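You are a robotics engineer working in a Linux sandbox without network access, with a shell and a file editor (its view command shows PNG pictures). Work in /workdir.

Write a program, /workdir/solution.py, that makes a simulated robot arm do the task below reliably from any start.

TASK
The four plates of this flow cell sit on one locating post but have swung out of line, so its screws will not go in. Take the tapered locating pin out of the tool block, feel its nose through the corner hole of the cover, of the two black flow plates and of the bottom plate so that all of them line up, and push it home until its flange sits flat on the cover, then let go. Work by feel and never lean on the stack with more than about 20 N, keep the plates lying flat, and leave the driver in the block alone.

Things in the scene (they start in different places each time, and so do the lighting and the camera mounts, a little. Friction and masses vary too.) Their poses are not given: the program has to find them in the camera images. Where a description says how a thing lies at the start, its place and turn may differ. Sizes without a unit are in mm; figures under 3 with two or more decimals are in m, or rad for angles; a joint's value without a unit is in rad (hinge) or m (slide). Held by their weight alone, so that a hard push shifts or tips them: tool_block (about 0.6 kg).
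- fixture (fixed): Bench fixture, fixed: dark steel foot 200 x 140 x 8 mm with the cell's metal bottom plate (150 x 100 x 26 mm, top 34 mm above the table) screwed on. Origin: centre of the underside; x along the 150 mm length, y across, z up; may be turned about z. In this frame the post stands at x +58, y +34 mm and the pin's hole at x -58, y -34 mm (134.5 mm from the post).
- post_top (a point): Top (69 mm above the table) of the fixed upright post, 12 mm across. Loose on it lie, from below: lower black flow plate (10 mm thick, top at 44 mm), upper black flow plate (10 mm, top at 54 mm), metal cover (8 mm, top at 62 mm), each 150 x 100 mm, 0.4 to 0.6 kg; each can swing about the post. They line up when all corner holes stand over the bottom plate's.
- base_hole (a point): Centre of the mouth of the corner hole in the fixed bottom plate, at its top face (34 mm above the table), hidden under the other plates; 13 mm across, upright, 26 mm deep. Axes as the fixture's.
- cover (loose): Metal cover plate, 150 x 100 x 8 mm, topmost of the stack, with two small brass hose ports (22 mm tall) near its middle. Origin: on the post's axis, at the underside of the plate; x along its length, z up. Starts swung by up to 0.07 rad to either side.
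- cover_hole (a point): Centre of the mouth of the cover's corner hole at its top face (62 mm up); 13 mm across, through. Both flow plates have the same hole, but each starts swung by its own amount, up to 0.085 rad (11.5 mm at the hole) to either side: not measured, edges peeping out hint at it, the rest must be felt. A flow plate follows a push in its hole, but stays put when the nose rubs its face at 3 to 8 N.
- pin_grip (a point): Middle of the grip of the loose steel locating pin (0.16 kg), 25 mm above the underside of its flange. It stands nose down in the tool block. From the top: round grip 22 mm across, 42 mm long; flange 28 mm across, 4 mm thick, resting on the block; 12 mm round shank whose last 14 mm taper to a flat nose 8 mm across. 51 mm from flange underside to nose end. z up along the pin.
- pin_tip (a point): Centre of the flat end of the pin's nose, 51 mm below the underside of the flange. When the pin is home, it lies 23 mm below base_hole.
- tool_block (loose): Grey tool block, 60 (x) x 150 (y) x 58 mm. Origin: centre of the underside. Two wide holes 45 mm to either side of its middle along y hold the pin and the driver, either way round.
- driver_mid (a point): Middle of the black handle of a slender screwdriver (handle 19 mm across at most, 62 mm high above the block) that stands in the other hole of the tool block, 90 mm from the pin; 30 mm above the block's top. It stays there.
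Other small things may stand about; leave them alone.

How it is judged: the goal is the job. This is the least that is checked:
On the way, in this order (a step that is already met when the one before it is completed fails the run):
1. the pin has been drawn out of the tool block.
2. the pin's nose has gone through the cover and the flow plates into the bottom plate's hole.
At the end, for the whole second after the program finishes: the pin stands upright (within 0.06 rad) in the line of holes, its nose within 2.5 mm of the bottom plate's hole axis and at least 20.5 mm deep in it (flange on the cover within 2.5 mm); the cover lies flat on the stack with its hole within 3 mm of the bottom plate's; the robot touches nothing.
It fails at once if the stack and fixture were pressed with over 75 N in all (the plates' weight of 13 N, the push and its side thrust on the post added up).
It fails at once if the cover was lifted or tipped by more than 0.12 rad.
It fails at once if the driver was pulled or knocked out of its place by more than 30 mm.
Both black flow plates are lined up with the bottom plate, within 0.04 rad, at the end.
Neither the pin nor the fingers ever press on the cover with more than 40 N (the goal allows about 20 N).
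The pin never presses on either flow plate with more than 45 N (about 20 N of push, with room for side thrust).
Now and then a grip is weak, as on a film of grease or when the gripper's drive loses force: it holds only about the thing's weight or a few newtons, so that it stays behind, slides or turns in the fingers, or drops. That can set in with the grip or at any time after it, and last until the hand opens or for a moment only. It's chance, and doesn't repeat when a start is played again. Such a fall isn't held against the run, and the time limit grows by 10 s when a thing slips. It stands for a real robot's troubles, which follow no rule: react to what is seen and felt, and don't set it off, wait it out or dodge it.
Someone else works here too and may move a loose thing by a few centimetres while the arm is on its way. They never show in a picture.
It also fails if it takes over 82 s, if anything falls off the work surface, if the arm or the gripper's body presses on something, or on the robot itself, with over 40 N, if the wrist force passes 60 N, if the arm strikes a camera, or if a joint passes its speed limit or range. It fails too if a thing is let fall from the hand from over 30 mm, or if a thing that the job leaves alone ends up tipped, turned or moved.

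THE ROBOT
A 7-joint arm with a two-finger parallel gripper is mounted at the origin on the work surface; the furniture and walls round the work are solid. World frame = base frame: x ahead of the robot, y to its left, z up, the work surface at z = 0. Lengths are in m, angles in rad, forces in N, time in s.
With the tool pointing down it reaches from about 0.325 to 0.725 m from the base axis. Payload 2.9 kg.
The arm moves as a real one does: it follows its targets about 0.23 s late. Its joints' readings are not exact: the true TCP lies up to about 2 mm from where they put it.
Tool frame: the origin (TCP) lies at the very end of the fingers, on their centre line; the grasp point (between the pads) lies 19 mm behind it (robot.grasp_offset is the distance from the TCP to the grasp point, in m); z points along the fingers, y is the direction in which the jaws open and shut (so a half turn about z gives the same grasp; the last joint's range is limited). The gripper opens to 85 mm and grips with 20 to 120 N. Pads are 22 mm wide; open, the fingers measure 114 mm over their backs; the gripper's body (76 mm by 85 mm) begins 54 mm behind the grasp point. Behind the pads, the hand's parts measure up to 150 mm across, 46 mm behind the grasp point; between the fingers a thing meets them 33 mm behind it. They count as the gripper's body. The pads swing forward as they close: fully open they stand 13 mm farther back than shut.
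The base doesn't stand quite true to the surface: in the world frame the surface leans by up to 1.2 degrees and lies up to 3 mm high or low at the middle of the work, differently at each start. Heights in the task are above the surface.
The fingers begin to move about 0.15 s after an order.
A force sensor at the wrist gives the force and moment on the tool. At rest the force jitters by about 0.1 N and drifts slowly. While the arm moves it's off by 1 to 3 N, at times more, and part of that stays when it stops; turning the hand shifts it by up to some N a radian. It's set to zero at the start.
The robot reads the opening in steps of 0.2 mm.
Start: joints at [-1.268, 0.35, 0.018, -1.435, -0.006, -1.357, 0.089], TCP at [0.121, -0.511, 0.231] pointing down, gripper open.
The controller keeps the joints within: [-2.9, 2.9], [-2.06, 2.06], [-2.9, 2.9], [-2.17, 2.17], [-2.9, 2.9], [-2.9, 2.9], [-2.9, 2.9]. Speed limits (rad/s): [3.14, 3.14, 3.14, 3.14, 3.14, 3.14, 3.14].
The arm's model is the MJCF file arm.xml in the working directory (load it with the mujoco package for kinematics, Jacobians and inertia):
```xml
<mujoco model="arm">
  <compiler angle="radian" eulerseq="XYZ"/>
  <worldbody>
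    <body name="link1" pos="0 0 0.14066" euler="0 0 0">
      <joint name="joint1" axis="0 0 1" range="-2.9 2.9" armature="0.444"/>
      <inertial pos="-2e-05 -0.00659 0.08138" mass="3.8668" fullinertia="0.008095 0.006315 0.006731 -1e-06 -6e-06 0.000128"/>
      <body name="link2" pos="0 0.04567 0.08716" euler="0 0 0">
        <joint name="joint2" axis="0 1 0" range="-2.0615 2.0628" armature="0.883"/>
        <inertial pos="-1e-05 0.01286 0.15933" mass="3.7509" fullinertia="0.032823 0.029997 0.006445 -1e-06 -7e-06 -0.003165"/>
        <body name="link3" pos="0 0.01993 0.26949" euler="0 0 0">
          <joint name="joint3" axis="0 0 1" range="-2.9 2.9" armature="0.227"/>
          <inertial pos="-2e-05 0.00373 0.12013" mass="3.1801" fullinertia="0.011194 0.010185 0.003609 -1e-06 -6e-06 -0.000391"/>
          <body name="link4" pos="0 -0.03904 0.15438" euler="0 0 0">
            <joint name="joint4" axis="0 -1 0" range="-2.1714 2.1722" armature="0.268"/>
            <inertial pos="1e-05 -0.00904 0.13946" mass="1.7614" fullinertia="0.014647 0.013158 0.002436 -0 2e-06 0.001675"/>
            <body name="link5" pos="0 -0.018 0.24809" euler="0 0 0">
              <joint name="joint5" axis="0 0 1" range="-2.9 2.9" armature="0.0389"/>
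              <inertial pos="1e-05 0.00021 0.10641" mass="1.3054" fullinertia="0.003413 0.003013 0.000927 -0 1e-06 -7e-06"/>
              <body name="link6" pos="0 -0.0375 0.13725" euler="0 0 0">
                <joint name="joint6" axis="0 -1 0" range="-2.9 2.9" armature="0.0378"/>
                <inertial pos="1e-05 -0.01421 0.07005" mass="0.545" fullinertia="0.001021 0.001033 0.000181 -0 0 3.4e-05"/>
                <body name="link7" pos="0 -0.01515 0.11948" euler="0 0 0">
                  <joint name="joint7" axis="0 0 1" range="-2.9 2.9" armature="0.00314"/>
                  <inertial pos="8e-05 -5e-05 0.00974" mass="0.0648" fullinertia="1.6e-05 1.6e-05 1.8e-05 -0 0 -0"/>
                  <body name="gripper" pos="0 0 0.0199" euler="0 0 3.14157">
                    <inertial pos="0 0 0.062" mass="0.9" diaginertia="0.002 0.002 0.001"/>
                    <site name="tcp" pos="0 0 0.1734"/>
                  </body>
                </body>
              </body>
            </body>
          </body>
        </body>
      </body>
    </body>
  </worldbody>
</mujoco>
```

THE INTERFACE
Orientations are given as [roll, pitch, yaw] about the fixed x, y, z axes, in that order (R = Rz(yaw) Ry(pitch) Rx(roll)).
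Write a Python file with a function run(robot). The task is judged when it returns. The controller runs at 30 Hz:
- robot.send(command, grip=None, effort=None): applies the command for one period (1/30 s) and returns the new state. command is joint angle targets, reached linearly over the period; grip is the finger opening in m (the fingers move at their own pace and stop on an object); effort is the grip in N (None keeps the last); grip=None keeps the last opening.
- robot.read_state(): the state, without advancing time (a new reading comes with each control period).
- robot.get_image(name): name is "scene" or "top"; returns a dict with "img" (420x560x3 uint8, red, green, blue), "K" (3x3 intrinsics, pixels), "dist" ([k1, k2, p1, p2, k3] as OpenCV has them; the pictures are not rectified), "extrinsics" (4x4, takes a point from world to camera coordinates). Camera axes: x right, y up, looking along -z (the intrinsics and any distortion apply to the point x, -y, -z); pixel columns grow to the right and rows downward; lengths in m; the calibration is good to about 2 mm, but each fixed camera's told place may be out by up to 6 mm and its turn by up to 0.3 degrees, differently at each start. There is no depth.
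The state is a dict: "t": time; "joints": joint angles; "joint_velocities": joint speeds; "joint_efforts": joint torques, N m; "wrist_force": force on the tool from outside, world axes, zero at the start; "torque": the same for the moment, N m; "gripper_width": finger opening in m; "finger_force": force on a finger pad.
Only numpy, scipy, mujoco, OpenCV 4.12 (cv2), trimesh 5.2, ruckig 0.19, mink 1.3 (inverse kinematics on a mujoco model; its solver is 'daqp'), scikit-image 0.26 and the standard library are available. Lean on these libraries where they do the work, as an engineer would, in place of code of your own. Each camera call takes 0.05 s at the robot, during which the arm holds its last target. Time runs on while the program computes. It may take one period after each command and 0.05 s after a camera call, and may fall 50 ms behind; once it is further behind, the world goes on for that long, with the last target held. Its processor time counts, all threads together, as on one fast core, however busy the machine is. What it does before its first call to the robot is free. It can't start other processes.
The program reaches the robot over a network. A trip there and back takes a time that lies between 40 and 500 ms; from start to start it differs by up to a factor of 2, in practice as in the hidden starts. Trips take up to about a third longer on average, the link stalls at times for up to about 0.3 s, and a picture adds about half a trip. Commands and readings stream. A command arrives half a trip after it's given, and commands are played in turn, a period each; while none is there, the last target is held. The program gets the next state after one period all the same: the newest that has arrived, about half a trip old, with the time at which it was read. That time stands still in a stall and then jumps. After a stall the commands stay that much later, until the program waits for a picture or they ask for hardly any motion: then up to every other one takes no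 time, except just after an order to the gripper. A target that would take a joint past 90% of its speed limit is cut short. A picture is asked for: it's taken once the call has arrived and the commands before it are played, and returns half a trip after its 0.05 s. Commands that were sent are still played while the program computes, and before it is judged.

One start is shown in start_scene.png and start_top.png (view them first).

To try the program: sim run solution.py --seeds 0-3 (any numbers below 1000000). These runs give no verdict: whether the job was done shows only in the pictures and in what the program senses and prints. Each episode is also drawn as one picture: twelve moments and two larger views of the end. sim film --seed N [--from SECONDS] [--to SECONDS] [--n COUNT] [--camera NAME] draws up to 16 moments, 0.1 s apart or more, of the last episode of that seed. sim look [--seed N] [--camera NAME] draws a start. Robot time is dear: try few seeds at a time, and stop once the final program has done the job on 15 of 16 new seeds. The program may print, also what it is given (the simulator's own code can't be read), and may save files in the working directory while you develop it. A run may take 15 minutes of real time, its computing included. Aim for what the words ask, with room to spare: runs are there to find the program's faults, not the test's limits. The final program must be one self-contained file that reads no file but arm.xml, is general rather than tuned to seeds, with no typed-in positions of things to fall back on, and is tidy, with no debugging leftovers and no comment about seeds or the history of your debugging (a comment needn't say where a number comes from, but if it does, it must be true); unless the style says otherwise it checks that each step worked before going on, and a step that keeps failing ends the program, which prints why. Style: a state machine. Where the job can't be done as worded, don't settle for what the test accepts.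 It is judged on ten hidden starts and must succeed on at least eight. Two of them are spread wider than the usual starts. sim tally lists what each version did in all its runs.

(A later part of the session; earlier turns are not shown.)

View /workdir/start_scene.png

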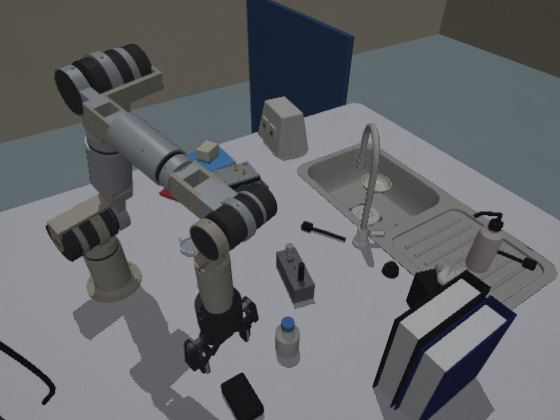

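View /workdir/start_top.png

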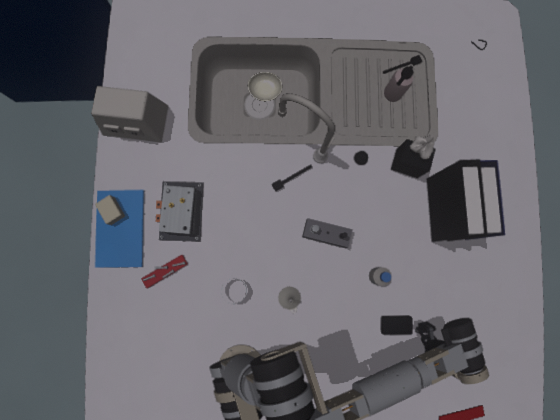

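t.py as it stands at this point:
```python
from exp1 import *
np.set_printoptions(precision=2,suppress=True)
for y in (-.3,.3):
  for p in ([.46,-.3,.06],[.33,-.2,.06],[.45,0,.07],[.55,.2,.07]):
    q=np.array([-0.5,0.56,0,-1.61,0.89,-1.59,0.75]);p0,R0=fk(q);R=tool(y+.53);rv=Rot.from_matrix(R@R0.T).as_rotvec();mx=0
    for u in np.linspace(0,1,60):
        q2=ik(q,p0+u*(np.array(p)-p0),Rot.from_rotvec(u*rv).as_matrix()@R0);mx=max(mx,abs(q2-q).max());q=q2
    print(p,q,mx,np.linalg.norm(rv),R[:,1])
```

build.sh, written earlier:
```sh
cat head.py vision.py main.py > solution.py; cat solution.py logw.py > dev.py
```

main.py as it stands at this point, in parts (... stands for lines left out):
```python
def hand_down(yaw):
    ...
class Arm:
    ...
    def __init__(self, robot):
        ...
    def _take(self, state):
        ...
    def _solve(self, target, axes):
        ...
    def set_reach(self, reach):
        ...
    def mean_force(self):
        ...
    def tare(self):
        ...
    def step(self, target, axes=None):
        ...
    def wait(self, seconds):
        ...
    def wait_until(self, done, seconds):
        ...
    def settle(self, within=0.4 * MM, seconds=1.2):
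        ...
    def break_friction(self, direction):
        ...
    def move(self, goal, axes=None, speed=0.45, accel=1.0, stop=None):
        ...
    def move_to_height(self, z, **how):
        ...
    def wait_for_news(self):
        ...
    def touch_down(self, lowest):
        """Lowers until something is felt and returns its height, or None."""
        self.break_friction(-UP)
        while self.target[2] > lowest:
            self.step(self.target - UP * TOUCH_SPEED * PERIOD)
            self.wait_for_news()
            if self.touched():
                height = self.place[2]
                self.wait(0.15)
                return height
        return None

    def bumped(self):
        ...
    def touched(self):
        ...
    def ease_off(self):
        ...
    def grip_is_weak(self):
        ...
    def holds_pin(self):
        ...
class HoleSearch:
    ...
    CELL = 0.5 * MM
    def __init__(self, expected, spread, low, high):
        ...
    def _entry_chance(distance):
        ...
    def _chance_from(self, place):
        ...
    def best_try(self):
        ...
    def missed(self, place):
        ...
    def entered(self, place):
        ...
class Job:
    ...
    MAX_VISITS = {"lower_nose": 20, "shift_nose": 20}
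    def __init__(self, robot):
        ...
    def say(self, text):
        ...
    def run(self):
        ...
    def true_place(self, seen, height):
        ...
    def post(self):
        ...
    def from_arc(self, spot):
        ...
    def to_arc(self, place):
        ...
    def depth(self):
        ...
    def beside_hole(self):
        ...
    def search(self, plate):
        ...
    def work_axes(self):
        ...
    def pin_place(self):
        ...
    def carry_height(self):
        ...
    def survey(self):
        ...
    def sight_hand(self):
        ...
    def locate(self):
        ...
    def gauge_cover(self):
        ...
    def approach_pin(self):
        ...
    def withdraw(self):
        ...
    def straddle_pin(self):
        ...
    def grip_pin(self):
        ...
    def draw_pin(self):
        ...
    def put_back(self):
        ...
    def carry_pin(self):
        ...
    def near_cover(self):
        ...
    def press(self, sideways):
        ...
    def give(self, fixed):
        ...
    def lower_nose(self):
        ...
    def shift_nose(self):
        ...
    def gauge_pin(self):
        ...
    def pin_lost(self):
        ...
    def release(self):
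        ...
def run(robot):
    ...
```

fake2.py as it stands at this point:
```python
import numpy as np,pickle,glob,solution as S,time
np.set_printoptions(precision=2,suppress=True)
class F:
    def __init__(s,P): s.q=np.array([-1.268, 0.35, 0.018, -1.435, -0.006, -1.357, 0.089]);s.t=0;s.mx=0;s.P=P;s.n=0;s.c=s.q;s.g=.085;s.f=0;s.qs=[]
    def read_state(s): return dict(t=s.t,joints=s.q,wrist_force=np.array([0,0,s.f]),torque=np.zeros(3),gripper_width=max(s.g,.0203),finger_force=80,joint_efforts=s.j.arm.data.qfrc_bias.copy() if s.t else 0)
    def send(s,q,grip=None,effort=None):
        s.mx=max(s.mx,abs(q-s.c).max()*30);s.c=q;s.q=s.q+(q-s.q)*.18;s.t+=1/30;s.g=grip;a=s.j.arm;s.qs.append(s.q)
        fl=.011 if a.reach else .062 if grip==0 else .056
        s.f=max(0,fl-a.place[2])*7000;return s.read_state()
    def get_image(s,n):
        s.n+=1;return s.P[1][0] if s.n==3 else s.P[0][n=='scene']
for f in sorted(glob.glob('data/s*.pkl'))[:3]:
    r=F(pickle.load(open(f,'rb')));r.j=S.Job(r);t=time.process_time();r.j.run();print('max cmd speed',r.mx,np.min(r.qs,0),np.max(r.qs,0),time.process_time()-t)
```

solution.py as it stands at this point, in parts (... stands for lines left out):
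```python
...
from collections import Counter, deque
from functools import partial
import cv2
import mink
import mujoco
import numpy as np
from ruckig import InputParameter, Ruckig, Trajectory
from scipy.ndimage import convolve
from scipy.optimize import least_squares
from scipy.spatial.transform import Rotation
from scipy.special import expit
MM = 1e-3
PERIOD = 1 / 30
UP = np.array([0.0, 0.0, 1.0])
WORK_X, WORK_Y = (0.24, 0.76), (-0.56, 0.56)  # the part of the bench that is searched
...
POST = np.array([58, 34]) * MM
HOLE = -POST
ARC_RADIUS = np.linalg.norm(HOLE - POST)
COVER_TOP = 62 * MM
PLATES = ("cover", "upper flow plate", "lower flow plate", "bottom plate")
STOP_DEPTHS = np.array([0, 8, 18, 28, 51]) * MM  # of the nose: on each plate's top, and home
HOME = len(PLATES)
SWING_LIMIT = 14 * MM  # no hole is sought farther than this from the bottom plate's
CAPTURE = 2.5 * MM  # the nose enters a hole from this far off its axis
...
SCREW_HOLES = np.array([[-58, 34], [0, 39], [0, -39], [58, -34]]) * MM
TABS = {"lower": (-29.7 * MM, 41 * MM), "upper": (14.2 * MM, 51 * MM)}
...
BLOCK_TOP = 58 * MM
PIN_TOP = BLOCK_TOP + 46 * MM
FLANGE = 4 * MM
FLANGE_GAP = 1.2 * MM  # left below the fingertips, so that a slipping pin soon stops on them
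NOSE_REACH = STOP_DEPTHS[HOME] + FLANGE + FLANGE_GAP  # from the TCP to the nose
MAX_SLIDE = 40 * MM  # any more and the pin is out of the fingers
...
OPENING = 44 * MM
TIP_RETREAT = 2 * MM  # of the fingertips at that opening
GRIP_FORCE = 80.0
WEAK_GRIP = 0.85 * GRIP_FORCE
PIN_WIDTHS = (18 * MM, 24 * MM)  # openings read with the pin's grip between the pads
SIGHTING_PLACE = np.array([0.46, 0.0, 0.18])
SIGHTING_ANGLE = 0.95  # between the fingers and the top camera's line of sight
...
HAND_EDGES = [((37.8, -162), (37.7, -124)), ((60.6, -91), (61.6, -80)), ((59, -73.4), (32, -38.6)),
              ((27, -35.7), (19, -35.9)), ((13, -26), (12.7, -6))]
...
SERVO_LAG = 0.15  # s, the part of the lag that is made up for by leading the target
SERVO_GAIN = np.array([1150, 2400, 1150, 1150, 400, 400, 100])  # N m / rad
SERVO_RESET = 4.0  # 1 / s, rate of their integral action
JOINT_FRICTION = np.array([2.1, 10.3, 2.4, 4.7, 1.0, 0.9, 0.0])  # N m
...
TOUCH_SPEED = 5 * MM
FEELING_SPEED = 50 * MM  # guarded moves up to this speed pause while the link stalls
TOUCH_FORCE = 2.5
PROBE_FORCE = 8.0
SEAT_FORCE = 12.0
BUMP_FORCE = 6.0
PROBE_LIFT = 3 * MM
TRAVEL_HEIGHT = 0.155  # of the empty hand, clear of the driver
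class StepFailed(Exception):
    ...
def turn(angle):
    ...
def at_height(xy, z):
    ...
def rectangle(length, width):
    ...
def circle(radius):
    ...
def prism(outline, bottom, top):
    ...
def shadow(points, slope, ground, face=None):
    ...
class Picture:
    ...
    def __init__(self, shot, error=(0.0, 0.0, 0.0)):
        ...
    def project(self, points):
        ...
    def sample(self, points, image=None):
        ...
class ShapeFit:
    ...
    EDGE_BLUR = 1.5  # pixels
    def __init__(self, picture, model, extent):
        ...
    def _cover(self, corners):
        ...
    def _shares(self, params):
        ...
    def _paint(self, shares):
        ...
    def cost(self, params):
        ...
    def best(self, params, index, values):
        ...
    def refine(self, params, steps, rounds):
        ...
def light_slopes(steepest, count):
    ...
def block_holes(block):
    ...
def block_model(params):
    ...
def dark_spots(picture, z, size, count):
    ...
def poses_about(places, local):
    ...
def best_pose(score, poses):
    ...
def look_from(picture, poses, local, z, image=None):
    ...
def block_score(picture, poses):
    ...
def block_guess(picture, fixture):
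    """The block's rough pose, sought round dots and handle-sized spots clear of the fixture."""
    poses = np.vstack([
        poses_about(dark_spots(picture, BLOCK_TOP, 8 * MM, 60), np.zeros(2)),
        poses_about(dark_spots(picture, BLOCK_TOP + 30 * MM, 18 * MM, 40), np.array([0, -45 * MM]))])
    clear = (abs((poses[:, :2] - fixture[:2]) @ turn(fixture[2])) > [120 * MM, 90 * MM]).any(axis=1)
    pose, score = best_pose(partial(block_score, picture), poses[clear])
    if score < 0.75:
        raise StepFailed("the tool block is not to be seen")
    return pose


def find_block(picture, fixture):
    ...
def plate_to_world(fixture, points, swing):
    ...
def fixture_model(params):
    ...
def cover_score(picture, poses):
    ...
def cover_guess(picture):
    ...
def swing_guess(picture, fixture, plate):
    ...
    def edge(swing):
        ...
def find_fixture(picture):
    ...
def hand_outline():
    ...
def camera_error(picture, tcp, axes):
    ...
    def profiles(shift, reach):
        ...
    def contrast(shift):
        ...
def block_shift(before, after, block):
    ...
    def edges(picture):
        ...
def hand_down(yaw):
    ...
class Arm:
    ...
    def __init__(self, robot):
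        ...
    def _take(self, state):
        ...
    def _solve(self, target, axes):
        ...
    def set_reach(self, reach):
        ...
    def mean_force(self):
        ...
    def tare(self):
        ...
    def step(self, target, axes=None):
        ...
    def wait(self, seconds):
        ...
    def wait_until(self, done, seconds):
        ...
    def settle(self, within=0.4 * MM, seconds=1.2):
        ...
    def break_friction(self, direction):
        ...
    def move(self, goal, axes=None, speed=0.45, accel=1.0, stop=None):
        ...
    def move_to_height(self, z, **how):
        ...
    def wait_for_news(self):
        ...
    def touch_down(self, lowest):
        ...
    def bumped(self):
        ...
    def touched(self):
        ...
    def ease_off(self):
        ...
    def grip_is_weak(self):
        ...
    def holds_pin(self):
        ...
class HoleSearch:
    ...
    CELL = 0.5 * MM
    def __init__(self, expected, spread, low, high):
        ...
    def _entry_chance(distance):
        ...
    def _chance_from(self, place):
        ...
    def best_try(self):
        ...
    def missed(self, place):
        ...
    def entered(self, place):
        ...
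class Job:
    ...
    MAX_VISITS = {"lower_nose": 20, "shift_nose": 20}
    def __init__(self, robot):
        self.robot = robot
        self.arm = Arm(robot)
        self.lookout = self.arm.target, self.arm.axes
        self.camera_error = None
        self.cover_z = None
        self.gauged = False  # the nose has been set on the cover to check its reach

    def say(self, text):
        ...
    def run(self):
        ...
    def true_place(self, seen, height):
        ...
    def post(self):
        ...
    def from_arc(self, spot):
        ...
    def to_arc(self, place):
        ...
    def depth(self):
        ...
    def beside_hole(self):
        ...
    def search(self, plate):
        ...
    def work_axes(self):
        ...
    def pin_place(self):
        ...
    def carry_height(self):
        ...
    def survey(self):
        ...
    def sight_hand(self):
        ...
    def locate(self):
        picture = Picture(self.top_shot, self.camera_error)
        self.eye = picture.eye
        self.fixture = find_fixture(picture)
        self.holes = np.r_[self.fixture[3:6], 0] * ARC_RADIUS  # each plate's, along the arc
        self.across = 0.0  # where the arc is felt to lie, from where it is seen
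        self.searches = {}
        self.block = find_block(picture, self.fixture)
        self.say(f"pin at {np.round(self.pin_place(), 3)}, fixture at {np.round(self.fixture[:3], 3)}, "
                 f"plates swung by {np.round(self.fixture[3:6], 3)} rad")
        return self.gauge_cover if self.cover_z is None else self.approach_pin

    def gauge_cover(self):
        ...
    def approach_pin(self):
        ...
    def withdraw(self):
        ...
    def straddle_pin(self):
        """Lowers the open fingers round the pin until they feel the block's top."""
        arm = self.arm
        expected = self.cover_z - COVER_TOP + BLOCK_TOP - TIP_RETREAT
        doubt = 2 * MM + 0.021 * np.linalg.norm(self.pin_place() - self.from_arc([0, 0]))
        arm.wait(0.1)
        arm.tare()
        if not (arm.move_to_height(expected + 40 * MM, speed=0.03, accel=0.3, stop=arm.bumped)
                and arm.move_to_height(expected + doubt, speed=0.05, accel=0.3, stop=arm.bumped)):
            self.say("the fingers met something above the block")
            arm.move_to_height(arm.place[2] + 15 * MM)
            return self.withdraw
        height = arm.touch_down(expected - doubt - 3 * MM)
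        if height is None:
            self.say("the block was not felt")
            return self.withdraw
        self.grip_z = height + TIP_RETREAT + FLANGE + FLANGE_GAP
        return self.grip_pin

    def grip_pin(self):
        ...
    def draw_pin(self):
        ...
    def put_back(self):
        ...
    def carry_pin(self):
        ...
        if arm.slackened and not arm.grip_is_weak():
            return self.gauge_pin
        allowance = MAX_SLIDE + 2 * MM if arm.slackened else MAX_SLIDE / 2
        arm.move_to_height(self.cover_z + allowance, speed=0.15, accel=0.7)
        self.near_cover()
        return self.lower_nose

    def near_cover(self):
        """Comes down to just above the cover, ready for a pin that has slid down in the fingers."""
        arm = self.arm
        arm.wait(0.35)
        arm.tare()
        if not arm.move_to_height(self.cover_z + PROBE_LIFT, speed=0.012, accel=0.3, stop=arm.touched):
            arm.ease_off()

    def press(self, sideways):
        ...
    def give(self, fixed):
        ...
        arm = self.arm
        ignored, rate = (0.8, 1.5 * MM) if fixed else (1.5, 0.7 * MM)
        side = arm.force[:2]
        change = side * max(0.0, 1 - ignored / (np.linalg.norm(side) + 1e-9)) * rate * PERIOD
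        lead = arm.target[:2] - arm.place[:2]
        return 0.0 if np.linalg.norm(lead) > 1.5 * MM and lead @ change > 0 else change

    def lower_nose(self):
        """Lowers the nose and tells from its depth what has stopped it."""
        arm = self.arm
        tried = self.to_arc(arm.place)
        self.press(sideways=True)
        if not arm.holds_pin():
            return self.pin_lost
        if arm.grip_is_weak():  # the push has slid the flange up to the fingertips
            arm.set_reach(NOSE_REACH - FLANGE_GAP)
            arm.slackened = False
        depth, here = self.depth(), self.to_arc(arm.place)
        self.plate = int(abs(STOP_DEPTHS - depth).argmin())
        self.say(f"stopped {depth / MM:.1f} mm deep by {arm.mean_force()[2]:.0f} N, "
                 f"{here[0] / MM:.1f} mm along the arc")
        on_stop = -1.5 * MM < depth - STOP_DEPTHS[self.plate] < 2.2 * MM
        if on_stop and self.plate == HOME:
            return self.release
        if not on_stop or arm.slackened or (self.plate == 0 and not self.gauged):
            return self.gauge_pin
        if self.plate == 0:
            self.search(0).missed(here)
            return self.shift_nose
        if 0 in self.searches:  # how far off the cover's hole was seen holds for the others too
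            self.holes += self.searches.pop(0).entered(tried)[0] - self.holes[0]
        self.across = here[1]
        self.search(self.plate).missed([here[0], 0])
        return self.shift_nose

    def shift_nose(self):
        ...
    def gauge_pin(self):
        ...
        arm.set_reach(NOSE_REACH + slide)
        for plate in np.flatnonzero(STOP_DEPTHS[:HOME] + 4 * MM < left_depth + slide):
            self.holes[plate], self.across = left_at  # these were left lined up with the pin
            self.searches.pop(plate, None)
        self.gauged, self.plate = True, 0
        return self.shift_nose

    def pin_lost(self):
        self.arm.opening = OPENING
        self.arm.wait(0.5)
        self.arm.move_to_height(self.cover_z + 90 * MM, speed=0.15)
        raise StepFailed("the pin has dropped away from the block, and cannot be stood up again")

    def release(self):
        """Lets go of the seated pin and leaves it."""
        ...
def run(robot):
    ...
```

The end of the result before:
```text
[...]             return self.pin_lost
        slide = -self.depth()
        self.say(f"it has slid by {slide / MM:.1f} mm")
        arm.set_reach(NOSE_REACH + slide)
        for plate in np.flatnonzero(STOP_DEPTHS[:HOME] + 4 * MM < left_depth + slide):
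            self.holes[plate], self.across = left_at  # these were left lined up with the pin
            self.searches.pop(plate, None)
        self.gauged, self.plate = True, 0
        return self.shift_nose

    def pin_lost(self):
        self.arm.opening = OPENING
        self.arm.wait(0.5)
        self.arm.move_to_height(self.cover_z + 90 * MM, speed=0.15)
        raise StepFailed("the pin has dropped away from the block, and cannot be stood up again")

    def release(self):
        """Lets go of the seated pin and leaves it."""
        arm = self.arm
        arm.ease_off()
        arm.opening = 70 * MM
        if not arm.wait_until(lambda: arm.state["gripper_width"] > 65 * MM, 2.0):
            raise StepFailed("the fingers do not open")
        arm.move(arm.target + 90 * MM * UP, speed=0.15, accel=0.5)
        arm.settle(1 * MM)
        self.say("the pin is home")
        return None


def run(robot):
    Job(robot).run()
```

```bash
cd /workdir; python - <<'E'
s=open('main.py').read()
a='''                height = self.place[2]
                self.wait(0.15)
                return height
'''
assert a in s
s=s.replace(a,'''                height = self.place[2]
                self.wait(0.15)
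                if self.touched():
                    return height
''')
open('main.py','w').write(s)
E
sh build.sh
cat dev.py - > fa.py <<'E'
_loc=Job.locate
def locate(self):
    first=self.cover_z is None;r=_loc(self)
    if first: self.block[:2]+=0.026*self.work_axes()[:2,1]
    return r
Job.locate=locate
E
cat dev.py - > fb.py <<'E'
_send=_W.send
def send(s,c,g=None,e=None):
    j=s.job
    if j.arm.reach and j.depth()>.021 and getattr(j,'plate',0)>0 and getattr(s,'n',0)<7: s.n=getattr(s,'n',0)+1;g=.0226
    return _send(s,c,g,e)
_W.send=send
E
cat dev.py - > fc.py <<'E'
_send=_W.send
def send(s,c,g=None,e=None):
    j=s.job
    if j.arm.reach and j.depth()>.004 and np.linalg.norm(j.to_arc(j.arm.place))<.02: s.on=True
    if getattr(s,'on',0) and g==0: g=.0223
    return _send(s,c,g,e)
_W.send=send
E
sim run fa.py --seeds 30; sim run fb.py --seeds 13;  sim run fc.py --seeds 20
```

```text
seed 30: ran (53.41 s, 1.52 s of it while the program computed)
  peaks (forces smoothed over 0.04 s; joint_speed as a share of its limit): {'wrist_N': 29.46, 'joint_speed': 0.28}
  printed:
    [  3.1 s] top camera is off by [-4.5 -2.5] mm
    [  3.1 s] pin at [ 0.468 -0.225], fixture at [0.62  0.144 0.059], plates swung by [ 0.04   0.032 -0.067] rad
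    [ 11.6 s] cover felt at z = 60.2 mm
    [ 16.4 s] the fingers met something above the block
    [ 20.2 s] pin at [ 0.468 -0.225], fixture at [0.62  0.144 0.059], plates swung by [ 0.039  0.031 -0.066] rad
    [ 30.0 s] pin gripped
    [ 39.2 s] stopped 17.7 mm deep by 7 N, 4.6 mm along the arc
    [ 43.7 s] stopped 27.9 mm deep by 7 N, -9.0 mm along the arc
    [ 49.9 s] stopped 50.6 mm deep by 10 N, -0.2 mm along the arc
    [ 51.7 s] the pin is home
    data/r111217.pkl
seed 30 drawn, picture: /workdir/pics/film_37_30.png
1 run
seed 13: ran (63.18 s, 0.47 s of it while the program computed)
  peaks (forces smoothed over 0.04 s; joint_speed as a share of its limit): {'wrist_N': 13.96, 'joint_speed': 0.3}
  printed:
    [  3.2 s] top camera is off by [4.3 1.2] mm
    [  3.2 s] pin at [ 0.529 -0.302], fixture at [ 0.561  0.213 -0.148], plates swung by [-0.008  0.057 -0.084] rad
    [  9.6 s] cover felt at z = 63.7 mm
    [ 21.0 s] pin gripped
    [ 29.3 s] stopped 7.6 mm deep by 7 N, -0.7 mm along the arc
    [ 33.4 s] stopped 17.7 mm deep by 7 N, 8.0 mm along the arc
    [ 38.4 s] stopped 24.2 mm deep by 12 N, -11.8 mm along the arc
    [ 38.4 s] the pin may have slid in the fingers; gauging it
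    [ 45.4 s] it has slid by 3.6 mm
    [ 52.8 s] stopped 27.7 mm deep by 7 N, -11.6 mm along the arc
    [ 58.5 s] stopped 50.5 mm deep by 10 N, 0.5 mm along the arc
    [ 61.4 s] the pin is home
    data/r85782.pkl
seed 13 drawn, picture: /workdir/pics/film_38_13.png
1 run
seed 20: ran (55.83 s, 0.59 s of it while the program computed)
  peaks (forces smoothed over 0.04 s; joint_speed as a share of its limit): {'wrist_N': 10.56, 'joint_speed': 0.32}
  printed:
    [  3.8 s] top camera is off by [-1.  -7.3] mm
    [  3.8 s] pin at [ 0.429 -0.295], fixture at [0.577 0.184 0.02 ], plates swung by [ 0.04  -0.045  0.09 ] rad
    [ 12.0 s] cover felt at z = 60.1 mm
    [ 21.3 s] pin gripped
    [ 29.9 s] stopped 8.4 mm deep by 8 N, 5.9 mm along the arc
    [ 34.6 s] stopped 18.3 mm deep by 7 N, -5.8 mm along the arc
    [ 38.4 s] stopped 14.3 mm deep by 10 N, 10.1 mm along the arc
    [ 38.4 s] the pin may have slid in the fingers; gauging it
    [ 40.1 s] stopped 18.4 mm deep by 7 N, 9.8 mm along the arc
    [ 44.8 s] stopped 28.1 mm deep by 10 N, 13.5 mm along the arc
    [ 51.1 s] stopped 51.2 mm deep by 10 N, 1.0 mm along the arc
    [ 54.1 s] the pin is home
    data/r116883.pkl
seed 20 drawn, picture: /workdir/pics/film_39_20.png
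1 run
```

```bash
cd /workdir; cat > fake3.py <<'E'
exec(open('fake2.py').read().split("for f in sorted")[0])
import io,contextlib
P=pickle.load(open(sorted(glob.glob('data/s*.pkl'))[0],'rb'));S.block_shift=lambda *a:0
for fx,bl in [((.42,.05,.6),(.33,-.17,0)),((.42,.3,-.6),(.31,-.2,.5)),((.7,.28,.5),(.64,-.3,3.1)),((.45,0.,-.5),(.3,-.42,3.1)),((.55,.1,3.0),(.335,-.13,0))]:
    S.find_fixture=lambda p:np.r_[fx,0,0,0,0,0];S.find_block=lambda p,f:np.r_[bl,0,0]
    r=F(P);r.j=S.Job(r);o=io.StringIO()
    with contextlib.redirect_stdout(o): r.j.run()
    print(np.linalg.norm(r.j.pin_place()).round(3),np.linalg.norm(r.j.from_arc([0,0])).round(3),o.getvalue().splitlines()[-1],round(r.mx,2),np.min(r.qs,0),np.max(r.qs,0))
E
OMP_NUM_THREADS=1 python fake3.py; awk 'length>100{print FILENAME": "FNR": "length}' solution.py; python -m pyflakes solution.py 2>&1|head; wc -l solution.py; sed -n 1,75p solution.py; sed -n '/^def hand_outline/,/^class Job/p' solution.py
```

```text
0.353 0.392 [ 30.3 s] the pin is home 1.15 [-1.27  0.02 -0.02 -2.17 -0.01 -1.71 -1.37] [ 0.11  0.61  0.02 -1.43  0.89 -0.77  0.73]
0.33 0.466 [ 33.5 s] the pin is home 4.4 [-1.27 -0.09 -0.33 -2.17 -0.01 -1.64 -0.4 ] [ 0.79  0.55  0.02 -1.44  0.89 -0.77  0.88]
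0.726 0.702 [ 34.3 s] the pin is home 0.92 [-1.27  0.32  0.02 -1.62 -0.02 -1.73 -1.46] [ 0.39  0.97  0.02 -0.58  0.89 -1.27  0.73]
0.552 0.383 [ 32.9 s] the pin is home 1.34 [-1.27  0.04  0.02 -2.09 -0.01 -1.64 -0.95] [ 0.09  0.57  0.02 -1.41  0.89 -0.82  0.73]
0.346 0.625 [ 31.6 s] the pin is home 2.06 [-1.27  0.   -0.12 -2.17 -0.01 -1.64 -0.54] [ 0.26  0.71  0.02 -1.2   0.89 -0.77  0.73]
solution.py: 322: 101
solution.py: 402: 104
solution.py: 460: 101
solution.py: 597: 101
solution.py: 804: 104
solution.py: 876: 101
solution.py: 913: 103
solution.py: 928: 103
1052 solution.py
"""Line up the plates of a flow cell with its tapered locating pin.

The top camera, corrected by a sighting of the robot's own hand, finds the tool block, the
fixture and the swing of each plate. The fingertips gauge the heights of cover and block. The
pin's nose is then worked down through the four holes by touch: lower it, and if it lands on a
plate, lift it a little, move it to the likeliest place for that plate's hole and lower it again.
"""
from collections import Counter, deque
from functools import partial

import cv2
import mink
import mujoco
import numpy as np
from ruckig import InputParameter, Ruckig, Trajectory
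from scipy.ndimage import convolve
from scipy.optimize import least_squares
from scipy.spatial.transform import Rotation
from scipy.special import expit

MM = 1e-3
PERIOD = 1 / 30
UP = np.array([0.0, 0.0, 1.0])
WORK_X, WORK_Y = (0.24, 0.76), (-0.56, 0.56)  # the part of the bench that is searched

# The flow cell, in the fixture's frame.
POST = np.array([58, 34]) * MM
HOLE = -POST
ARC_RADIUS = np.linalg.norm(HOLE - POST)
COVER_TOP = 62 * MM
PLATES = ("cover", "upper flow plate", "lower flow plate", "bottom plate")
STOP_DEPTHS = np.array([0, 8, 18, 28, 51]) * MM  # of the nose: on each plate's top, and home
HOME = len(PLATES)
SWING_LIMIT = 14 * MM  # no hole is sought farther than this from the bottom plate's
CAPTURE = 2.5 * MM  # the nose enters a hole from this far off its axis
# Measured in the top camera's pictures: the cover's screw holes, and x and z of the orange tabs.
SCREW_HOLES = np.array([[-58, 34], [0, 39], [0, -39], [58, -34]]) * MM
TABS = {"lower": (-29.7 * MM, 41 * MM), "upper": (14.2 * MM, 51 * MM)}

# The tool block and the pin.
BLOCK_TOP = 58 * MM
PIN_TOP = BLOCK_TOP + 46 * MM
FLANGE = 4 * MM
FLANGE_GAP = 1.2 * MM  # left below the fingertips, so that a slipping pin soon stops on them
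NOSE_REACH = STOP_DEPTHS[HOME] + FLANGE + FLANGE_GAP  # from the TCP to the nose
MAX_SLIDE = 40 * MM  # any more and the pin is out of the fingers

# The hand.
OPENING = 44 * MM
TIP_RETREAT = 2 * MM  # of the fingertips at that opening
GRIP_FORCE = 80.0
WEAK_GRIP = 0.85 * GRIP_FORCE
PIN_WIDTHS = (18 * MM, 24 * MM)  # openings read with the pin's grip between the pads
SIGHTING_PLACE = np.array([0.46, 0.0, 0.18])
SIGHTING_ANGLE = 0.95  # between the fingers and the top camera's line of sight
# Half of the shut hand's outline as seen at that angle: (y, z) in mm in the tool frame.
HAND_EDGES = [((37.8, -162), (37.7, -124)), ((60.6, -91), (61.6, -80)), ((59, -73.4), (32, -38.6)),
              ((27, -35.7), (19, -35.9)), ((13, -26), (12.7, -6))]

# The joint servos, identified from small test moves.
SERVO_LAG = 0.15  # s, the part of the lag that is made up for by leading the target
SERVO_GAIN = np.array([1150, 2400, 1150, 1150, 400, 400, 100])  # N m / rad
SERVO_RESET = 4.0  # 1 / s, rate of their integral action
JOINT_FRICTION = np.array([2.1, 10.3, 2.4, 4.7, 1.0, 0.9, 0.0])  # N m

# Touching.
TOUCH_SPEED = 5 * MM
FEELING_SPEED = 50 * MM  # guarded moves up to this speed pause while the link stalls
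TOUCH_FORCE = 2.5
PROBE_FORCE = 8.0
SEAT_FORCE = 12.0
BUMP_FORCE = 6.0
PROBE_LIFT = 3 * MM
TRAVEL_HEIGHT = 0.155  # of the empty hand, clear of the driver

def hand_outline():
    """Points and outward normals along the shut hand's outline, in the tool's y-z plane."""
    points, normals = [], []
    for start, end in np.array(HAND_EDGES) * MM:
        length = np.linalg.norm(end - start)
        along = (end - start) / length
        for share in np.linspace(0, 1, int(length / (2 * MM)) + 1):
            for side in ([1, 1], [-1, 1]):
                points.append((start + share * (end - start)) * side)
                normals.append(np.array([along[1], -along[0]]) * side)
    return np.array(points), np.array(normals)


def camera_error(picture, tcp, axes):
    """How far, level, the camera sees the shut hand from where the joints put it."""
    points, normals = hand_outline()

    def profiles(shift, reach):
        flat = points[:, None] + shift + normals[:, None] * reach[:, None]
        return picture.sample(tcp + flat @ axes[:, 1:].T)

    def contrast(shift):
        inner, outer = np.log(profiles(shift, np.array([-3, 3]) * MM) + 10).T
        return np.clip(outer - inner, 0, 0.4).mean()

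    span = np.arange(-18, 19, 2) * MM
    shift = max((np.array([y, z]) for y in span for z in span), key=contrast)
    reach = np.arange(-4, 4.1, 0.25) * MM
    for _ in range(3):
        values = profiles(shift, reach)
        dark, light = values[:, :8].min(axis=1), values[:, -1]
        edge = reach[-1] - 0.25 * MM * (values[:, 4:] > ((dark + light) / 2)[:, None]).sum(axis=1)
        clear = light > 1.35 * dark + 4
        if clear.mean() < 0.4:
            raise StepFailed("the hand cannot be made out in the top picture")
        gaps = (edge[clear] + 0.125 * MM) / MM
        step = least_squares(lambda d: normals[clear] @ d - gaps, [0, 0], loss="cauchy", f_scale=0.6)
        shift = shift + step.x * MM
    error = axes[:, 1:] @ shift
    ray = tcp - picture.eye
    return error - ray * error[2] / ray[2]


def block_shift(before, after, block):
    """How many pixels the block's edges have moved between two pictures from one camera."""
    def edges(picture):
        light = cv2.GaussianBlur(picture.light, (0, 0), 0.7)
        slope = np.dstack([cv2.Sobel(light, cv2.CV_32F, *d) for d in ((1, 0), (0, 1))])
        return slope / (np.linalg.norm(slope, axis=2, keepdims=True) + 0.4)

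    mask = np.zeros(before.grey.shape, np.uint8)
    for paint, corners in block_model(block):
        if paint in ("side", "driver"):
            cv2.fillConvexPoly(mask, cv2.convexHull(np.int32(before.project(corners))), 1)
    mask = cv2.dilate(mask, np.ones((7, 7), np.uint8))
    u, v, width, height = cv2.boundingRect(mask)
    reach = 20
    pattern = (edges(before) * mask[..., None])[v:v + height, u:u + width]
    padded = cv2.copyMakeBorder(edges(after), *[reach] * 4, cv2.BORDER_CONSTANT)
    match = cv2.matchTemplate(padded[v:v + height + 2 * reach, u:u + width + 2 * reach], pattern,
                              cv2.TM_CCORR) / (pattern ** 2).sum()
    return np.hypot(*(np.array(cv2.minMaxLoc(match)[3]) - reach))


# ---------------------------------------------------------------- motion

def hand_down(yaw):
    return Rotation.from_euler("xyz", [np.pi, 0, yaw]).as_matrix()


class Arm:
    """Cartesian moves of a point `reach` ahead of the TCP, and what is felt on the way."""

    def __init__(self, robot):
        self.robot = robot
        self.model = mujoco.MjModel.from_xml_path("arm.xml")
        self.data = mujoco.MjData(self.model)
        self.config = mink.Configuration(self.model)
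        self.frame = mink.FrameTask("tcp", "site", 1.0, 0.3, lm_damping=1e-6)
        self.elbow = mink.PostureTask(self.model, cost=[0, 0, 0.01, 0, 0, 0, 0])
        self.reach = 0.0
        self.opening = None
        self.zero = np.zeros(3)
        self.forces = deque(maxlen=6)
        self.stale = 0
        self.slackened = False  # the grip has been weak since this was last cleared
        self._take(robot.read_state())
        self.joints = self.reference = self.state["joints"].copy()
        self.elbow.set_target(self.joints)
        self.preload, self.preload_due = np.zeros(7), np.zeros(7)
        self.target, self.axes = self.place.copy(), self.actual_axes

    def _take(self, state):
        self.state = state
        self.data.qpos[:] = state["joints"]
        mujoco.mj_forward(self.model, self.data)
        self.actual_axes = self.data.site_xmat[0].reshape(3, 3).copy()
        self.place = self.data.site_xpos[0] + self.reach * self.actual_axes[:, 2]
        self.forces.append(state["wrist_force"])
        self.force = state["wrist_force"] - self.zero
        self.slackened |= self.grip_is_weak()

    def _solve(self, target, axes):
        self.config.update(self.joints)
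        self.frame.set_target(mink.SE3.from_rotation_and_translation(
            mink.SO3.from_matrix(axes), target - self.reach * axes[:, 2]))
        for _ in range(2):
            change = mink.solve_ik(self.config, [self.frame, self.elbow], 1.0, "daqp", damping=1e-8)
            self.config.integrate_inplace(change, 1.0)
        return self.config.q

    def set_reach(self, reach):
        self.target = self.target + (reach - self.reach) * self.axes[:, 2]
        self.reach = reach
        self._take(self.state)

    def mean_force(self):
        return np.mean(self.forces, axis=0) - self.zero

    def tare(self):
        self.zero = np.mean(self.forces, axis=0)
        self.force = np.zeros(3)

    def step(self, target, axes=None):
        """One control period toward the pose."""
        axes = self.axes if axes is None else axes
        joints = self._solve(target, axes)
        if abs(joints - self.joints).max() > 2.2 * PERIOD:
            raise StepFailed("the arm cannot reach the wanted pose smoothly")
        self.joints, self.target, self.axes = joints, np.array(target), axes
        self.preload = self.preload * np.exp(-SERVO_RESET * PERIOD) + 0.45 * self.preload_due
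        self.preload_due = 0.55 * self.preload_due
        reference = joints + self.preload
        command = reference + (reference - self.reference) * SERVO_LAG / PERIOD
        self.reference = reference
        state = self.robot.send(command, self.opening, GRIP_FORCE)
        self.stale = self.stale + 1 if state["t"] == self.state["t"] else 0
        self._take(state)

    def wait(self, seconds):
        for _ in range(round(seconds / PERIOD)):
            self.step(self.target)

    def wait_until(self, done, seconds):
        for _ in range(round(seconds / PERIOD)):
            self.step(self.target)
            if done():
                return True
        return False

    def settle(self, within=0.4 * MM, seconds=1.2):
        return self.wait_until(lambda: np.linalg.norm(self.place - self.target) < within, seconds)

    def break_friction(self, direction):
        """Winds up the joints that must reverse, so that all of them set off together."""
        rates = self._solve(self.target + MM * direction / np.linalg.norm(direction),
                            self.axes) - self.joints
        way = np.sign(rates) * (abs(rates) > 0.2e-3)
        borne = self.state["joint_efforts"] - self.data.qfrc_bias
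        self.preload_due = way * np.maximum(0.9 * JOINT_FRICTION - way * borne, 0) / SERVO_GAIN

    def move(self, goal, axes=None, speed=0.45, accel=1.0, stop=None):
        """Moves in a straight line; gives up and returns False as soon as `stop()` holds."""
        start, start_axes = self.target, self.axes
        axes = start_axes if axes is None else axes
        spin = Rotation.from_matrix(axes @ start_axes.T).as_rotvec()
        length = max(np.linalg.norm(goal - start), 0.3 * np.linalg.norm(spin))
        if length < 0.05 * MM:
            return True
        if np.linalg.norm(spin) < 0.01:
            self.break_friction(goal - start)
        limits, profile = InputParameter(1), Trajectory(1)
        limits.target_position = [length]
        limits.max_velocity, limits.max_acceleration, limits.max_jerk = [speed], [accel], [5 * accel]
        Ruckig(1).calculate(limits, profile)
        for time in np.arange(PERIOD, profile.duration + PERIOD, PERIOD):
            share = profile.at_time(min(time, profile.duration))[0][0] / length
            self.step(start + share * (goal - start),
                      Rotation.from_rotvec(share * spin).as_matrix() @ start_axes)
            if stop and speed <= FEELING_SPEED:
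                self.wait_for_news()
            if stop and stop():
                return False
        return True

    def move_to_height(self, z, **how):
        return self.move(np.r_[self.target[:2], z], **how)

    def wait_for_news(self):
        """Holds still while the link stalls, rather than feel with old readings."""
        while self.stale > 1:
            self.step(self.target)

    def touch_down(self, lowest):
        """Lowers until something is felt and returns its height, or None."""
        self.break_friction(-UP)
        while self.target[2] > lowest:
            self.step(self.target - UP * TOUCH_SPEED * PERIOD)
            self.wait_for_news()
            if self.touched():
                height = self.place[2]
                self.wait(0.15)
                if self.touched():
                    return height
        return None

    def bumped(self):
        return np.linalg.norm(self.force) > BUMP_FORCE

    def touched(self):
        return self.force[2] > TOUCH_FORCE

    def ease_off(self):
        """Stops pushing: takes the present place as the target."""
        self.step((self.target + self.place) / 2)
        self.step(self.place)

    def grip_is_weak(self):
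        return self.state["finger_force"] < WEAK_GRIP

    def holds_pin(self):
        return PIN_WIDTHS[0] < self.state["gripper_width"] < PIN_WIDTHS[1]


class HoleSearch:
    """Where a plate's hole may be, as (along, across) the arc on which it swings."""

    CELL = 0.5 * MM

    def __init__(self, expected, spread, low, high):
        """The hole is expected within about `spread`, but may lie anywhere from low to high."""
        spans = [np.arange(a, b + self.CELL / 2, self.CELL) for a, b in zip(low, high)]
        self.places = np.stack(np.meshgrid(*spans, indexing="ij"), axis=-1)
        distance = np.linalg.norm(self.places - expected, axis=-1)
        self.belief = (1 + (distance / spread) ** 2 / 4) ** -2.5 + 0.015
        near = np.arange(-6, 7) * self.CELL
        self.window = self._entry_chance(np.hypot(*np.meshgrid(near, near)))

    @staticmethod
    def _entry_chance(distance):
        return 0.99 * expit((CAPTURE - 0.2 * MM - distance) / (0.25 * MM))

    def _chance_from(self, place):
        return self._entry_chance(np.linalg.norm(self.places - place, axis=-1))

    def best_try(self):
        chance = convolve(self.belief, self.window, mode="constant")
        return self.places[np.unravel_index(chance.argmax(), chance.shape)]

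    def missed(self, place):
        self.belief *= 1 - self._chance_from(place)

    def entered(self, place):
        """The hole's likeliest centre, given that the nose went in at `place`."""
        belief = self.belief * self._chance_from(place) + 1e-30
        return np.tensordot(belief, self.places, 2) / belief.sum()


# ---------------------------------------------------------------- the job

class Job:
```

```bash
cd /workdir; grep -n "^def \|^class " solution.py; cat > t.py <<'E'
import pickle
from multiprocessing import Pool
from solution import *
A=pickle.load(open('data/all.pkl','rb'))
def one(k):
    P=Picture(A[k]);f=cover_guess(P);b=block_guess(P,f);return np.linalg.norm(block_holes(b)[0]),np.linalg.norm(plate_to_world(f,HOLE,0)),np.linalg.norm(block_holes(b)[1]-plate_to_world(f,HOLE,0))
R=np.sort(Pool(4).map(one,list(A)),0);print(R[:4].round(3),R[-2:].round(3))
E
OMP_NUM_THREADS=1 python t.py; awk 'length>100{print FNR": "$0}' solution.py
```

```text
77:class StepFailed(Exception):
83:def turn(angle):
88:def at_height(xy, z):
93:def rectangle(length, width):
97:def circle(radius):
102:def prism(outline, bottom, top):
106:def shadow(points, slope, ground, face=None):
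116:class Picture:
147:class ShapeFit:
231:def light_slopes(steepest, count):
236:def block_holes(block):
242:def block_model(params):
262:def dark_spots(picture, z, size, count):
275:def poses_about(places, local):
281:def best_pose(score, poses):
291:def look_from(picture, poses, local, z, image=None):
299:def block_score(picture, poses):
318:def block_guess(picture, fixture):
330:def find_block(picture, fixture):
340:def plate_to_world(fixture, points, swing):
345:def fixture_model(params):
372:def cover_score(picture, poses):
386:def cover_guess(picture):
395:def swing_guess(picture, fixture, plate):
408:def find_fixture(picture):
424:def hand_outline():
437:def camera_error(picture, tcp, axes):
467:def block_shift(before, after, block):
490:def hand_down(yaw):
494:class Arm:
648:class HoleSearch:
684:class Job:
1051:def run(robot):
[[0.427 0.427 0.103]
 [0.445 0.43  0.143]
 [0.445 0.432 0.161]
 [0.449 0.433 0.168]] [[0.708 0.594 0.551]
 [0.721 0.596 0.563]]
322:         poses_about(dark_spots(picture, BLOCK_TOP + 30 * MM, 18 * MM, 40), np.array([0, -45 * MM]))])
402:         orange = picture.sample(at_height(plate_to_world(fixture, spots, swing), tab_z), picture.orange)
460:         step = least_squares(lambda d: normals[clear] @ d - gaps, [0, 0], loss="cauchy", f_scale=0.6)
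597:         limits.max_velocity, limits.max_acceleration, limits.max_jerk = [speed], [accel], [5 * accel]
804:         self.say(f"pin at {np.round(self.pin_place(), 3)}, fixture at {np.round(self.fixture[:3], 3)}, "
876:             self.say(f"the fingers shut to {arm.state['gripper_width'] / MM:.1f} mm, not on the pin")
913:         arm.move(np.r_[self.from_arc(self.search(0).best_try()), arm.target[2]], speed=0.45, accel=0.9)
928:         if not arm.move_to_height(self.cover_z + PROBE_LIFT, speed=0.012, accel=0.3, stop=arm.touched):
```

```bash
cd /workdir; python - <<'E'
def sub(s,a,b):
    assert a in s,a
    return s.replace(a,b)
s=open('vision.py').read()
s=sub(s,'''    poses = np.vstack([
        poses_about(dark_spots(picture, BLOCK_TOP, 8 * MM, 60), np.zeros(2)),
        poses_about(dark_spots(picture, BLOCK_TOP + 30 * MM, 18 * MM, 40), np.array([0, -45 * MM]))])
''','''    dots = dark_spots(picture, BLOCK_TOP, 8 * MM, 60)
    handles = dark_spots(picture, BLOCK_TOP + 30 * MM, 18 * MM, 40)
    poses = np.vstack([poses_about(dots, [0, 0]), poses_about(handles, [0, -45 * MM])])
''')
s=sub(s,'''        orange = picture.sample(at_height(plate_to_world(fixture, spots, swing), tab_z), picture.orange)
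''','''        points = at_height(plate_to_world(fixture, spots, swing), tab_z)
        orange = picture.sample(points, picture.orange)
''')
s=sub(s,'''[0, 0], loss="cauchy", f_scale=0.6)''','''[0, 0],
                             loss="cauchy", f_scale=0.6)''')
open('vision.py','w').write(s)
s=open('main.py').read()
s=sub(s,'''        limits.target_position = [length]
        limits.max_velocity, limits.max_acceleration, limits.max_jerk = [speed], [accel], [5 * accel]
''','''        limits.target_position, limits.max_velocity = [length], [speed]
        limits.max_acceleration, limits.max_jerk = [accel], [5 * accel]
''')
s=sub(s,'''3)}, fixture at {np''','''3)}, "
                 f"fixture at {np''')
s=sub(s,'''f"the fingers shut to {arm.state['gripper_width'] / MM:.1f} mm, not on the pin"''','''f"the fingers missed the pin ({arm.state['gripper_width'] / MM:.1f} mm apart)"''')
s=sub(s,'''        arm.move(np.r_[self.from_arc(self.search(0).best_try()), arm.target[2]], speed=0.45, accel=0.9)
''','''        arm.move(np.r_[self.from_arc(self.search(0).best_try()), arm.target[2]], accel=0.9)
''')
s=sub(s,'''speed=0.012, accel=0.3, stop=arm.touched''','''speed=0.012, accel=0.3,
                                  stop=arm.touched''')
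s=sub(s,'''        doubt = 2 * MM + 0.021 * np''','''        doubt = 2 * MM + BENCH_LEAN * np''')
s=sub(s,'''    def pin_lost(self):
''','''    def pin_lost(self):
        """Leaves a pin that has dropped away from the block, and ends the job."""
''')
s=sub(s,'"the pin has dropped away from the block, and cannot be stood up again"','"the pin has dropped, and this program cannot stand it up again"')
s=sub(s,'''    def locate(self):
''','''    def locate(self):
        """Finds the flow cell and the block in the surveyed picture."""
''')
s=sub(s,'''        self.camera_error = None
        self.cover_z = None
''','''        self.top_shot = self.scene = self.eye = self.camera_error = None
        self.fixture = self.block = None  # parameters of fixture_model and block_model
        self.cover_z = self.grip_z = None  # heights found by touch
        self.holes = None  # where each plate's hole lies along the arc
        self.across = 0.0  # where the arc is felt to lie, from where it is seen
        self.searches = {}
        self.plate = 0  # the one whose hole is being sought
''')
s=sub(s,'''ARC_RADIUS  # each plate's, along the arc
        self.across = 0.0  # where the arc is felt to lie, from where it is seen
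        self.searches = {}
        self.block =''','''ARC_RADIUS
        self.block =''')
# keep helpers apart from the states
a=s.index("    def near_cover");b=s.index("    def lower_nose");h=s[a:b];s=s[:a]+s[b:]
s=sub(s,"    # States\n","    # Feeling with the pin\n\n"+h+"    # States\n")
open('main.py','w').write(s)
s=open('head.py').read()
s=sub(s,"\n# The flow cell, in","BENCH_LEAN = np.radians(1.2)  # at most\n\n# The flow cell, in")
s=sub(s,'''PLATES = ("cover", "upper flow plate", "lower flow plate", "bottom plate")
STOP_DEPTHS = np.array([0, 8, 18, 28, 51]) * MM  # of the nose: on each plate's top, and home
HOME = len(PLATES)
''','''# The nose's depth when it stands on the cover, upper, lower and bottom plate, and when it is home.
STOP_DEPTHS = np.array([0, 8, 18, 28, 51]) * MM
HOME = len(STOP_DEPTHS) - 1
''')
open('head.py','w').write(s)
E
sh build.sh; grep -c PLATES solution.py; OMP_NUM_THREADS=1 python fake2.py | tail -2; cat > t.py <<'E'
import pickle
from multiprocessing import Pool
from solution import *
A=pickle.load(open('data/all.pkl','rb'));K=list(A)
def one(k):
    P=Picture(A[k]);f=cover_guess(P);b=block_guess(P,f);p,d=block_holes(b);return np.linalg.norm(p-[.715,-.26]),-np.linalg.norm(p),np.linalg.norm(d-plate_to_world(f,HOLE,0))
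R=np.array(Pool(4).map(one,K))
for c in range(3): print([(K[i],round(R[i,c],3)) for i in np.argsort(R[:,c])[:2]])
E
OMP_NUM_THREADS=1 python t.py
```

```text
0
[ 32.0 s] the pin is home
max cmd speed 0.9869845478337863 [-1.27  0.33  0.02 -1.62 -0.01 -1.64 -0.7 ] [ 0.19  0.61  0.02 -1.3   0.9  -0.97  0.73] 2.631987982
[('148', np.float64(0.121)), ('151', np.float64(0.133))]
[('131', np.float64(-0.721)), ('148', np.float64(-0.708))]
[('159', np.float64(0.103)), ('118', np.float64(0.143))]
```

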